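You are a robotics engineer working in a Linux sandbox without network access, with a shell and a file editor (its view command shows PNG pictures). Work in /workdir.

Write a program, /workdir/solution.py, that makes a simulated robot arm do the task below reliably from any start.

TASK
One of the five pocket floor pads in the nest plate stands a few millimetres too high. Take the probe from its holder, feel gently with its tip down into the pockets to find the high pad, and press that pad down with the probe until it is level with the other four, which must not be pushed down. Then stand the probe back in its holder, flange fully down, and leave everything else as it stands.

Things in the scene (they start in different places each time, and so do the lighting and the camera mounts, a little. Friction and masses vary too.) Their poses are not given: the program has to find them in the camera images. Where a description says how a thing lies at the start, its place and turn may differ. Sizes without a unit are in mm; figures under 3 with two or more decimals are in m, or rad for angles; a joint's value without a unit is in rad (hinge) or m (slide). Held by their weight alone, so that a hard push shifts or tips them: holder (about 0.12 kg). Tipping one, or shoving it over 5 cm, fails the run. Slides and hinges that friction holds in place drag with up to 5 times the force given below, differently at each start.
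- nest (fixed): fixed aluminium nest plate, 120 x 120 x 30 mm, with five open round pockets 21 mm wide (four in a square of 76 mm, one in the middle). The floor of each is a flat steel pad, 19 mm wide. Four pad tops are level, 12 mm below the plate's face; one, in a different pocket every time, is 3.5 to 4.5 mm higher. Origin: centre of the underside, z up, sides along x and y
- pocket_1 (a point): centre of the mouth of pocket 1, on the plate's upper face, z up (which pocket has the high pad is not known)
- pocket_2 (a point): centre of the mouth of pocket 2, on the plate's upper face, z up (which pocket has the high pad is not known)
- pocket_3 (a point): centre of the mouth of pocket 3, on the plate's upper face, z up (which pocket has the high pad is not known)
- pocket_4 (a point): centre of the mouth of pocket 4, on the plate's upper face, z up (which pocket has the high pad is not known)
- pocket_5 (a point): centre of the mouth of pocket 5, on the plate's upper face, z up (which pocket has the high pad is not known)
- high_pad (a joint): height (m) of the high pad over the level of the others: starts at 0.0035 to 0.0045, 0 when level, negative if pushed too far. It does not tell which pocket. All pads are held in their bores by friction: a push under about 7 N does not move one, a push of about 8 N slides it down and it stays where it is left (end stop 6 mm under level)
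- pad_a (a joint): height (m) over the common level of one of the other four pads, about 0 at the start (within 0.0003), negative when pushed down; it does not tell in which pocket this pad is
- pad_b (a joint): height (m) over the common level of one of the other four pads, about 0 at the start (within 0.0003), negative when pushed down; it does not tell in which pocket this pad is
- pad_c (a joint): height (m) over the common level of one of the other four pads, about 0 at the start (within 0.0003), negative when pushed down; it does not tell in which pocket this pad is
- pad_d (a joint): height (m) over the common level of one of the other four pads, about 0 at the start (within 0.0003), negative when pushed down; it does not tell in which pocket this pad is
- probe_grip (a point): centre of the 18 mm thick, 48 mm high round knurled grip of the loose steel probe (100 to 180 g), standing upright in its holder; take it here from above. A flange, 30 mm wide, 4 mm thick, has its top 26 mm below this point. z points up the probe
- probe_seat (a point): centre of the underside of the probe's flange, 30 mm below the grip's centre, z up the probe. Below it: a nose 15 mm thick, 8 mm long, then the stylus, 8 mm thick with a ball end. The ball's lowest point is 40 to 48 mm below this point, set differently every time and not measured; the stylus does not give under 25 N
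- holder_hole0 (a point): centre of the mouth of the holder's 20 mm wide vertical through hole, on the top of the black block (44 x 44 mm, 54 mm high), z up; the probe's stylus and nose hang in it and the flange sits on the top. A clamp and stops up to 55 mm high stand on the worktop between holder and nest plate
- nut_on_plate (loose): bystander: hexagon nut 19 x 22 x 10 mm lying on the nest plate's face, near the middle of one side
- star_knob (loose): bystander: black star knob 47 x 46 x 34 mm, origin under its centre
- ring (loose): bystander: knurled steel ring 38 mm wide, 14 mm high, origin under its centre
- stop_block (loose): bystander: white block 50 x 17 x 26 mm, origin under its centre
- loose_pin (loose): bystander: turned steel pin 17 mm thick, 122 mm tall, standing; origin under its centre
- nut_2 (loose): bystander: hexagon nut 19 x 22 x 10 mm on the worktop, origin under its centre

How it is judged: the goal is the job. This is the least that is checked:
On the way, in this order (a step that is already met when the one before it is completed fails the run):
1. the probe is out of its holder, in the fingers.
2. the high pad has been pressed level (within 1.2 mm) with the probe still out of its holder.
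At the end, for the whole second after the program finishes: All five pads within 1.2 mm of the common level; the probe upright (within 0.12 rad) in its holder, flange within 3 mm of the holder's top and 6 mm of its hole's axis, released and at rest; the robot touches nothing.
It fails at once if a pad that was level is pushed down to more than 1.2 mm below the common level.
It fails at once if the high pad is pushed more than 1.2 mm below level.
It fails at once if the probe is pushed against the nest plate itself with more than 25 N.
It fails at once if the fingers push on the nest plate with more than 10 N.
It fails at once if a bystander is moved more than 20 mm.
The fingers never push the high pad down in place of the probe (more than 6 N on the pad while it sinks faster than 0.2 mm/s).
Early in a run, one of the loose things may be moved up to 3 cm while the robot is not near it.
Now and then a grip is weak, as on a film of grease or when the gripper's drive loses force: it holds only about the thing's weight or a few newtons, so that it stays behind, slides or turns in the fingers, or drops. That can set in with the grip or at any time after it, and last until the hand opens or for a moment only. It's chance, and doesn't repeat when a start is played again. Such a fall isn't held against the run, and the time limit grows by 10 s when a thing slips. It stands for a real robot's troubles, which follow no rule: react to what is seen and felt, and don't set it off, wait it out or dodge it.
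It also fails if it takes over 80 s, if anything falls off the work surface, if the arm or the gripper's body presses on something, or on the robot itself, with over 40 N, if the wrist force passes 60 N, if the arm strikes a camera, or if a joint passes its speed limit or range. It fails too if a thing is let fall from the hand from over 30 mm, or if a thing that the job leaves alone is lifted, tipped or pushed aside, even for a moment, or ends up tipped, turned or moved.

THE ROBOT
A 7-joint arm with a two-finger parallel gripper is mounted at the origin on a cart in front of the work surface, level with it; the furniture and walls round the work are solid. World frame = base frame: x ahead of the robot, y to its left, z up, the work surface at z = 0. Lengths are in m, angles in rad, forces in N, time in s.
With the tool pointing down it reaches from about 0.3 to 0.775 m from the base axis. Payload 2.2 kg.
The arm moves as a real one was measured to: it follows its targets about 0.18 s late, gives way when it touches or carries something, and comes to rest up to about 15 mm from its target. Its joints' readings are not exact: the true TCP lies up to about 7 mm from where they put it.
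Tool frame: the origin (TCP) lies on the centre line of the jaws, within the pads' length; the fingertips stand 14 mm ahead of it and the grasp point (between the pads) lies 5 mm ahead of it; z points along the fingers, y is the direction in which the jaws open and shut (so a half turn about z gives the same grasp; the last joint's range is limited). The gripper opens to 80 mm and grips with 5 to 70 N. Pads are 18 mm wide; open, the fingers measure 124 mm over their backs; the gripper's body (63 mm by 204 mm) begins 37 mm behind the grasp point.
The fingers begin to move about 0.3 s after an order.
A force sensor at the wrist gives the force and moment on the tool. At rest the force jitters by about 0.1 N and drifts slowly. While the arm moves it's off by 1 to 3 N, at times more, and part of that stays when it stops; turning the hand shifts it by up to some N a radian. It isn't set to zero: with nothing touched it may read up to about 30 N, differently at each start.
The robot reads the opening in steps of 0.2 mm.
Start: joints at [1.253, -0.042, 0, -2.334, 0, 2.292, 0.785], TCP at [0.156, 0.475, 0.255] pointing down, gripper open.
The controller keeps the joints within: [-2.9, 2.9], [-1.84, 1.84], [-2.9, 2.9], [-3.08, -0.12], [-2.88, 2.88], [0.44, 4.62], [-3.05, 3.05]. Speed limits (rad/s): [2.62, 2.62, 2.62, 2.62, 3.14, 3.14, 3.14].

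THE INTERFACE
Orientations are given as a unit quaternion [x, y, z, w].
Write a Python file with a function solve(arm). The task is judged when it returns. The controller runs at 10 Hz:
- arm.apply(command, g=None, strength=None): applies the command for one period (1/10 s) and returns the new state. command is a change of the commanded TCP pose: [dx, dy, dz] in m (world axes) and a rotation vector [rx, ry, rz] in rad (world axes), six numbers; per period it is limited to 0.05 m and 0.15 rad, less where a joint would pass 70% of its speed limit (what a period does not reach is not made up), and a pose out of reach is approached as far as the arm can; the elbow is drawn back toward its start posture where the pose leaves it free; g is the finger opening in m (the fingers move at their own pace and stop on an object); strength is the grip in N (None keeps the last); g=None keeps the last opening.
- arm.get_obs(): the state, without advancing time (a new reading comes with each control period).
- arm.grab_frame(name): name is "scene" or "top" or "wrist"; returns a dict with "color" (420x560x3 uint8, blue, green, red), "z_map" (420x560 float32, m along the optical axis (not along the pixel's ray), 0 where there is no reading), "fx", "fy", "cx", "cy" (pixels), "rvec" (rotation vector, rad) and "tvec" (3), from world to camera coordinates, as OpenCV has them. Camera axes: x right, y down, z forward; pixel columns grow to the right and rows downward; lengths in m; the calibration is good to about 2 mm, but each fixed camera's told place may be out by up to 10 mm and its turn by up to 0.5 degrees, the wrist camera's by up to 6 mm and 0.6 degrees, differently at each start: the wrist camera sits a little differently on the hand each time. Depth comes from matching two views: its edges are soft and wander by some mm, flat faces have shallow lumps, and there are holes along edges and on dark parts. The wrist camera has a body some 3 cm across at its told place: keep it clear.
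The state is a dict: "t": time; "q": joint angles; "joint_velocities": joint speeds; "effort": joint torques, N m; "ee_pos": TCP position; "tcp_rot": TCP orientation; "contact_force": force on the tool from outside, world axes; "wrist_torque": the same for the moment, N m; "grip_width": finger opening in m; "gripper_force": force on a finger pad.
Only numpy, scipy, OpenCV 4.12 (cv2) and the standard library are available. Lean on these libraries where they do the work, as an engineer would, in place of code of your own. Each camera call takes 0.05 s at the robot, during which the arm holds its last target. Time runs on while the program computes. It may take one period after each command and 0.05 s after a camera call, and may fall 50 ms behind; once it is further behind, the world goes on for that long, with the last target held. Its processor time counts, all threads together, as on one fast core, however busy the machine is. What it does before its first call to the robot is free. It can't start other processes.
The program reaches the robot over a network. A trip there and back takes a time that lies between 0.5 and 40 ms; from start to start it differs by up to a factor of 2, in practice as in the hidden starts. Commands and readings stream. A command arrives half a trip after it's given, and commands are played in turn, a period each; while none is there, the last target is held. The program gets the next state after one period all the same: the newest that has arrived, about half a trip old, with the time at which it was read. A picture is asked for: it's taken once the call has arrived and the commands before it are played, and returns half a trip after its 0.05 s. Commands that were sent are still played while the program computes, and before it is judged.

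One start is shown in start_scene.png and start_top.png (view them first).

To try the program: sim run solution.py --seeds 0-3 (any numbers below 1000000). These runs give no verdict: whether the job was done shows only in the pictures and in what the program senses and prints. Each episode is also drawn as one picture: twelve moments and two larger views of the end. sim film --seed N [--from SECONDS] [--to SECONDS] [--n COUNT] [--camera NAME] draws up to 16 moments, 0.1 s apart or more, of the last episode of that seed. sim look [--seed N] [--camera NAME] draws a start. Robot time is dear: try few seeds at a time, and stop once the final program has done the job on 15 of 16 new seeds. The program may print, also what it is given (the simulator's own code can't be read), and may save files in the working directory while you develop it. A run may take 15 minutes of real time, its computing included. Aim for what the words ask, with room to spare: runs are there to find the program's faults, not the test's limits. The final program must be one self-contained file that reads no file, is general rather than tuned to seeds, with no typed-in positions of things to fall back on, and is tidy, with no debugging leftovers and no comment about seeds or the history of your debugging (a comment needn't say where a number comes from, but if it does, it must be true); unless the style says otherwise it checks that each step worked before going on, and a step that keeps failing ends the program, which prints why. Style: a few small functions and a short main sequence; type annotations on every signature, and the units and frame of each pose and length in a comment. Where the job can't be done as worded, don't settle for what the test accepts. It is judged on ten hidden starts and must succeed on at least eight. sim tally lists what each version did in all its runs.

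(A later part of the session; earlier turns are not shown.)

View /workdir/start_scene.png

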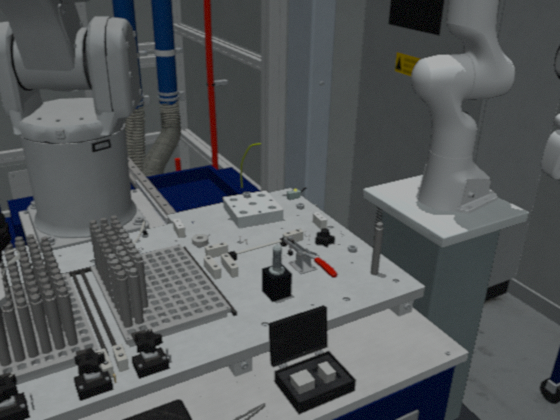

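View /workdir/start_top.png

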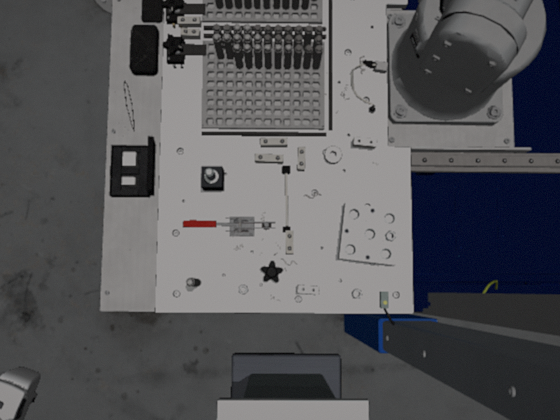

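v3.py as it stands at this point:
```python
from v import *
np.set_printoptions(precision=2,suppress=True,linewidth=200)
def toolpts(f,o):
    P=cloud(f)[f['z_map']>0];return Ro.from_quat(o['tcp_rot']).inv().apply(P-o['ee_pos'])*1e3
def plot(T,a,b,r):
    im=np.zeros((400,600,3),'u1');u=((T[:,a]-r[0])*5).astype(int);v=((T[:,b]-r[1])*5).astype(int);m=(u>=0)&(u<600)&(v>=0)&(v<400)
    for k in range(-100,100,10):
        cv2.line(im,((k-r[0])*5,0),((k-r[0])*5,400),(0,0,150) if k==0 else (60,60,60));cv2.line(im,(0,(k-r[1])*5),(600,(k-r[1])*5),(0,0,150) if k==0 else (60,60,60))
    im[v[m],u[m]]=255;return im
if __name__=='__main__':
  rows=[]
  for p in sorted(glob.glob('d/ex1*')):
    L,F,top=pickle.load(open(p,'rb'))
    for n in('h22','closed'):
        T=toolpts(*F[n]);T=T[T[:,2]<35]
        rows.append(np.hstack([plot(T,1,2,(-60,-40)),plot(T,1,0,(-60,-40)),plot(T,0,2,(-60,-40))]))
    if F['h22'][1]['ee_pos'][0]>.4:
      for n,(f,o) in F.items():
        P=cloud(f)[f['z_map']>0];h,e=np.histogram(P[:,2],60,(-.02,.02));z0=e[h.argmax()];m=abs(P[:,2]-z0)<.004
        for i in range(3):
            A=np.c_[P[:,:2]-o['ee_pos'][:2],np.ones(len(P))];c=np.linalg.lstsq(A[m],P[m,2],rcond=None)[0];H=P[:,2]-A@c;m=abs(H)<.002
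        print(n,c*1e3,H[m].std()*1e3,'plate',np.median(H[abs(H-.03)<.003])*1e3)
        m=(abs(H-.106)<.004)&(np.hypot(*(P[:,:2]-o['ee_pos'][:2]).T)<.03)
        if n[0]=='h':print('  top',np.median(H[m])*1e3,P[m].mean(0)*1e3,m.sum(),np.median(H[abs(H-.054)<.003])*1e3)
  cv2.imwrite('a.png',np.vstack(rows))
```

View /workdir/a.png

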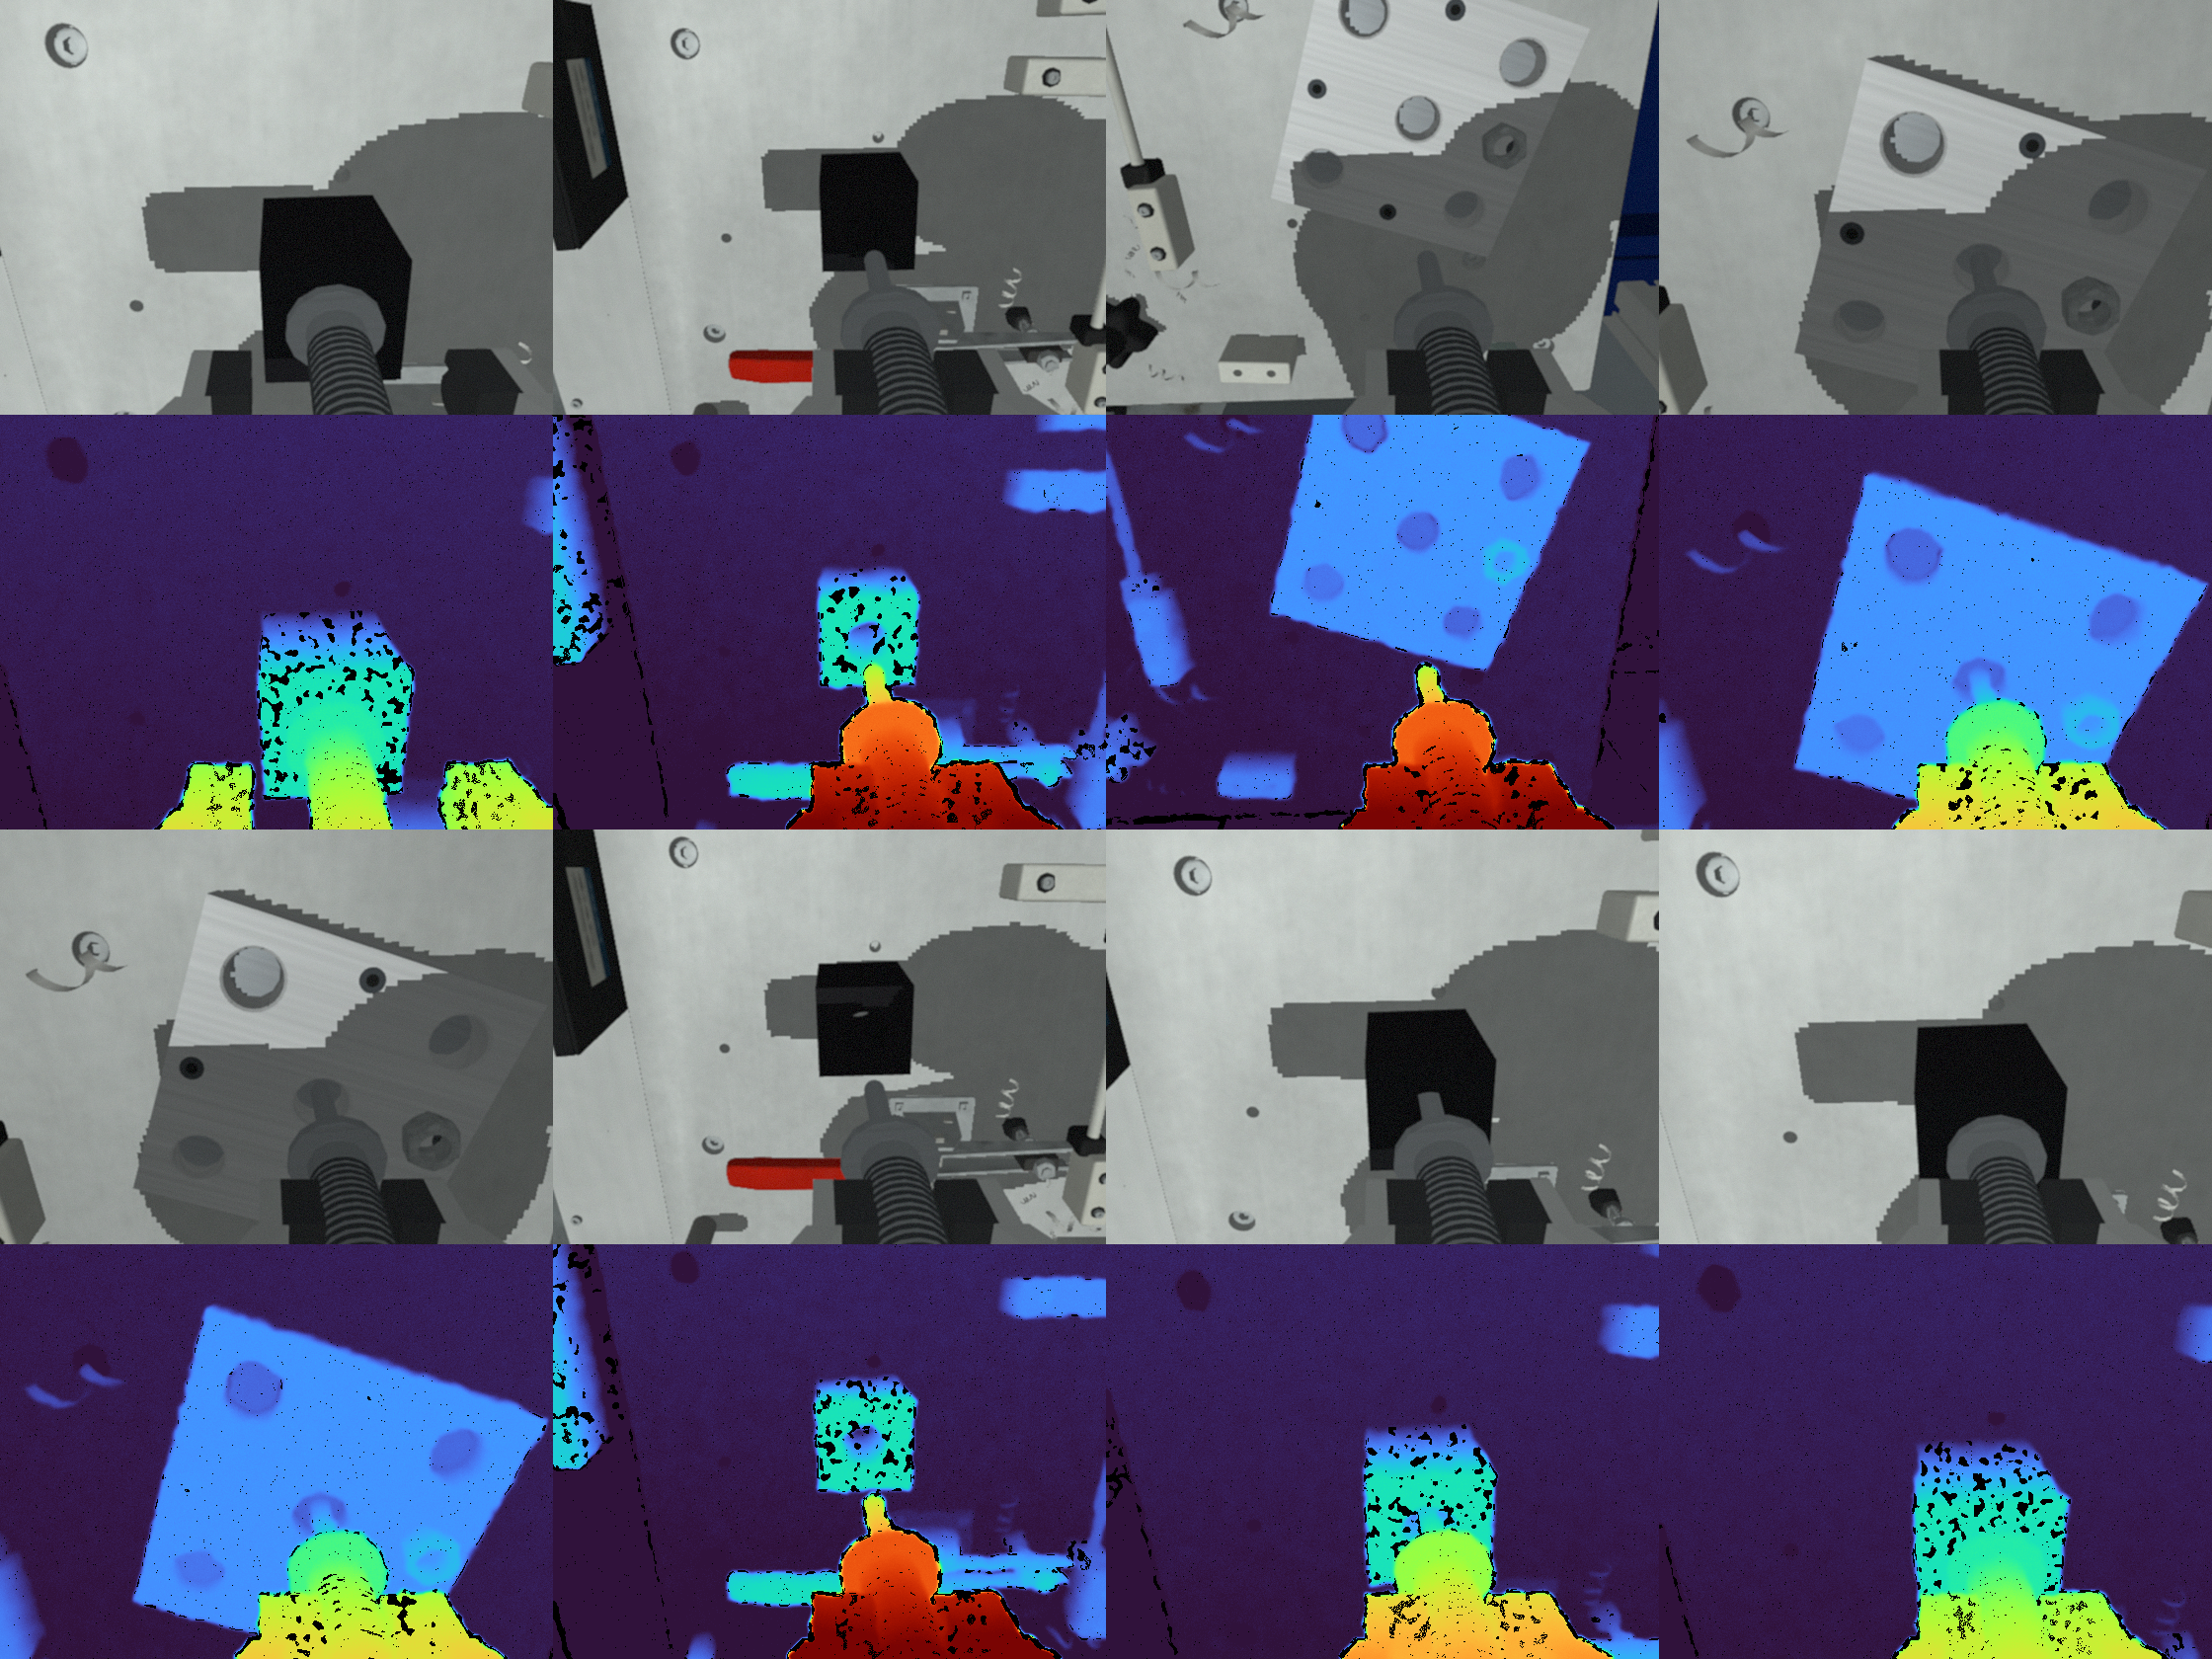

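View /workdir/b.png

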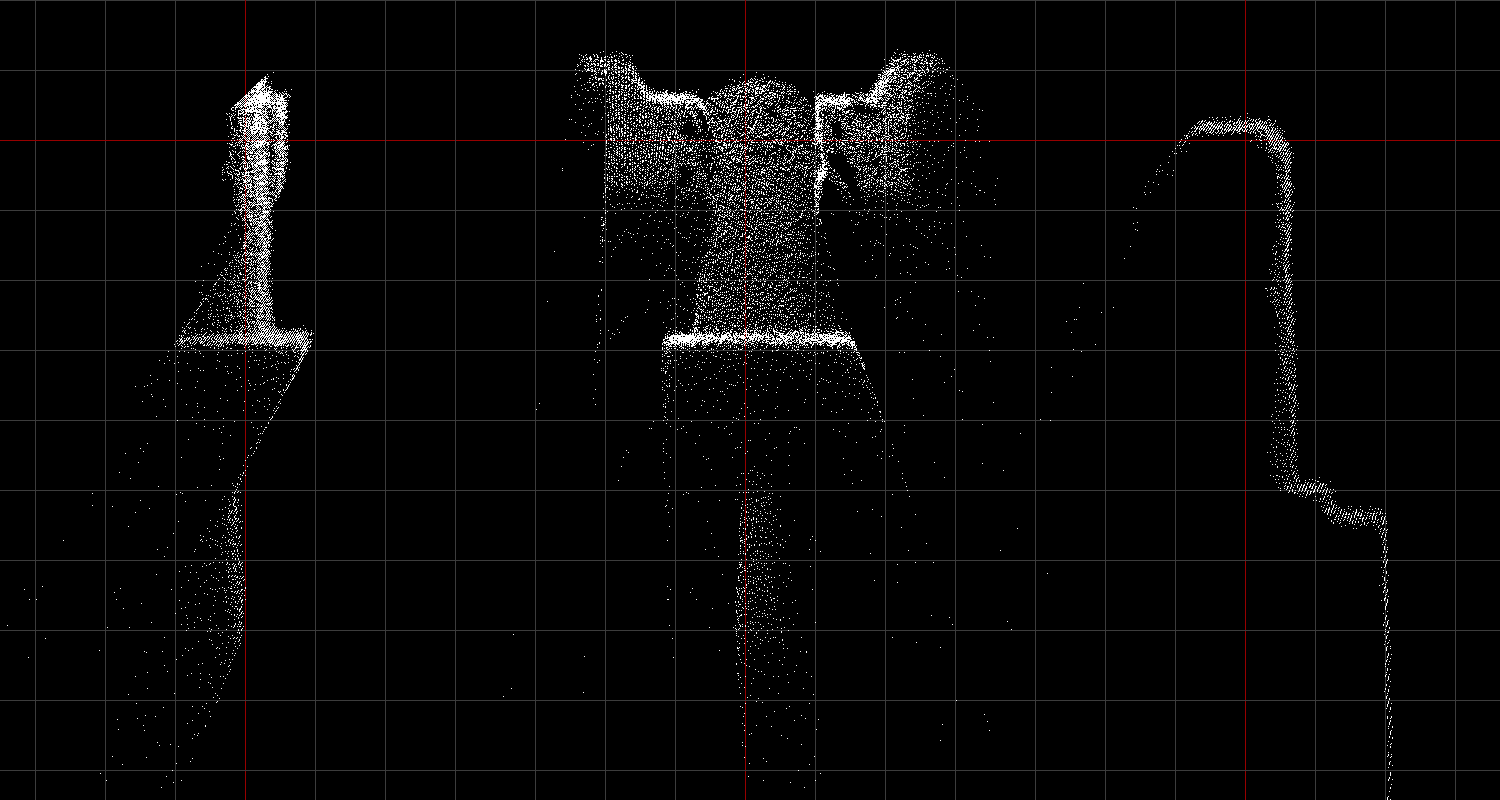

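```bash
cd /workdir; cat > idn.py <<'E'
from v3 import *
DH=[(0,.333,0),(0,0,-1),(0,.316,1),(.0825,0,1),(-.0825,.384,-1),(0,0,1),(.088,0,1)]
def frames(q):
    R=np.eye(3);p=np.zeros(3);Z=[];O=[]
    for (a,d,al),t in zip(DH,q):
        p=p+R[:,0]*a;R=R@Ro.from_euler('XZ',[al*np.pi/2,t]).as_matrix();p=p+R[:,2]*d;Z.append(R[:,2]);O.append(p)
    return np.array(Z),np.array(O),R
def jac(q,tcp):
    Z,O,R=frames(q);return np.vstack([np.cross(Z,tcp-O).T,Z.T])
if __name__=='__main__':
  D=Ro.from_euler('x',np.pi);ims=[]
  for p in ['d/r17865609.pkl','d/r17868092.pkl']:
    L,F=pickle.load(open(p,'rb'))
    Z,O,R=frames(L[0]['q']);print(R.T@(L[0]['ee_pos']-O[-1])*1e3,(Ro.from_matrix(R).inv()*Ro.from_quat(L[0]['tcp_rot'])).as_rotvec())
    E=[];V=[];Q=[];T=[]
    for l in L[30:]:
        J=jac(l['q'],l['ee_pos']);e=np.r_[l['cmd']-l['ee_pos'],(D*Ro.from_quat(l['tcp_rot']).inv()).as_rotvec()]
        E.append(np.linalg.pinv(J)@e);V.append(l['joint_velocities']);Q.append(l['q']);T.append(l['t'])
    E=np.array(E)*1e3;Q=np.array(Q);V=np.gradient(Q,T,axis=0)*1e3
    print(Q[::40]);print(J)
    row=[]
    for j in range(7):
        im=np.zeros((400,300,3),'u1');cv2.line(im,(0,200),(300,200),(0,0,200));cv2.line(im,(150,0),(150,400),(0,0,200))
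        for k in range(-40,41,10):cv2.line(im,(0,200+5*k),(10,200+5*k),(0,200,0))
        for e,v in zip(E[:,j],V[:,j]):cv2.circle(im,(int(150+v*2),int(200-e*5)),1,(255,255,255))
        row.append(im)
    ims.append(np.hstack(row))
  cv2.imwrite('a.png',np.vstack(ims))
E
python3 idn.py
```

View /workdir/a.png

```text
[ -0.   -0.  205.6] [ 0.   -0.   -0.79]
[[ 0.49  0.46 -0.25 -1.96  0.16  2.4   0.92]
 [ 0.3   0.58 -0.06 -1.91  0.06  2.48  0.99]
 [-0.12  0.17 -0.15 -2.34  0.03  2.49  0.52]
 [-0.21  0.39 -0.04 -2.19  0.03  2.57  0.52]
 [-0.23  0.41 -0.02 -2.19  0.03  2.59  0.52]
 [-0.23  0.41 -0.02 -2.19  0.02  2.59  0.52]
 [-0.24  0.4  -0.02 -2.21  0.02  2.6   0.52]
 [-0.24  0.41 -0.02 -2.19  0.02  2.61  0.52]
 [ 0.17  0.42  0.09 -1.96 -0.04  2.38  1.05]
 [ 0.23  0.58  0.03 -1.92 -0.04  2.48  1.05]]
[[-0.15 -0.17 -0.16  0.41 -0.02  0.2   0.  ]
 [ 0.6  -0.04  0.62  0.1   0.08  0.06 -0.  ]
 [ 0.   -0.62  0.    0.41 -0.    0.09  0.  ]
 [ 0.   -0.23  0.42  0.25  0.67  0.27  0.  ]
 [ 0.    0.97  0.1  -0.97  0.18 -0.96 -0.01]
 [ 1.    0.    0.9  -0.01 -0.72  0.01 -1.  ]]
[ -0.   -0.  205.6] [ 0.   -0.   -0.79]
[[ 0.5   0.42 -0.26 -2.01  0.16  2.42  0.92]
 [ 0.28  0.58 -0.06 -1.92  0.06  2.48  0.96]
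 [-0.15  0.19 -0.14 -2.31  0.03  2.48  0.49]
 [-0.26  0.41 -0.04 -2.14  0.03  2.54  0.49]
 [-0.27  0.41 -0.02 -2.14  0.02  2.56  0.49]
 [-0.28  0.43 -0.02 -2.15  0.02  2.57  0.49]
 [-0.28  0.43 -0.02 -2.15  0.02  2.57  0.49]
 [-0.28  0.34 -0.02 -2.15  0.02  2.49  0.49]
 [ 0.17  0.54  0.06 -1.92 -0.04  2.44  1.02]
 [ 0.2   0.58  0.02 -1.92 -0.03  2.49  1.02]]
[[-0.14 -0.17 -0.14  0.42 -0.02  0.2   0.  ]
 [ 0.61 -0.04  0.62  0.09  0.08  0.05  0.  ]
 [ 0.   -0.62  0.    0.41 -0.    0.09 -0.  ]
 [ 0.   -0.21  0.42  0.22  0.68  0.24  0.  ]
 [ 0.    0.98  0.09 -0.98  0.16 -0.97 -0.01]
 [ 1.    0.    0.9  -0.01 -0.72  0.01 -1.  ]]
```

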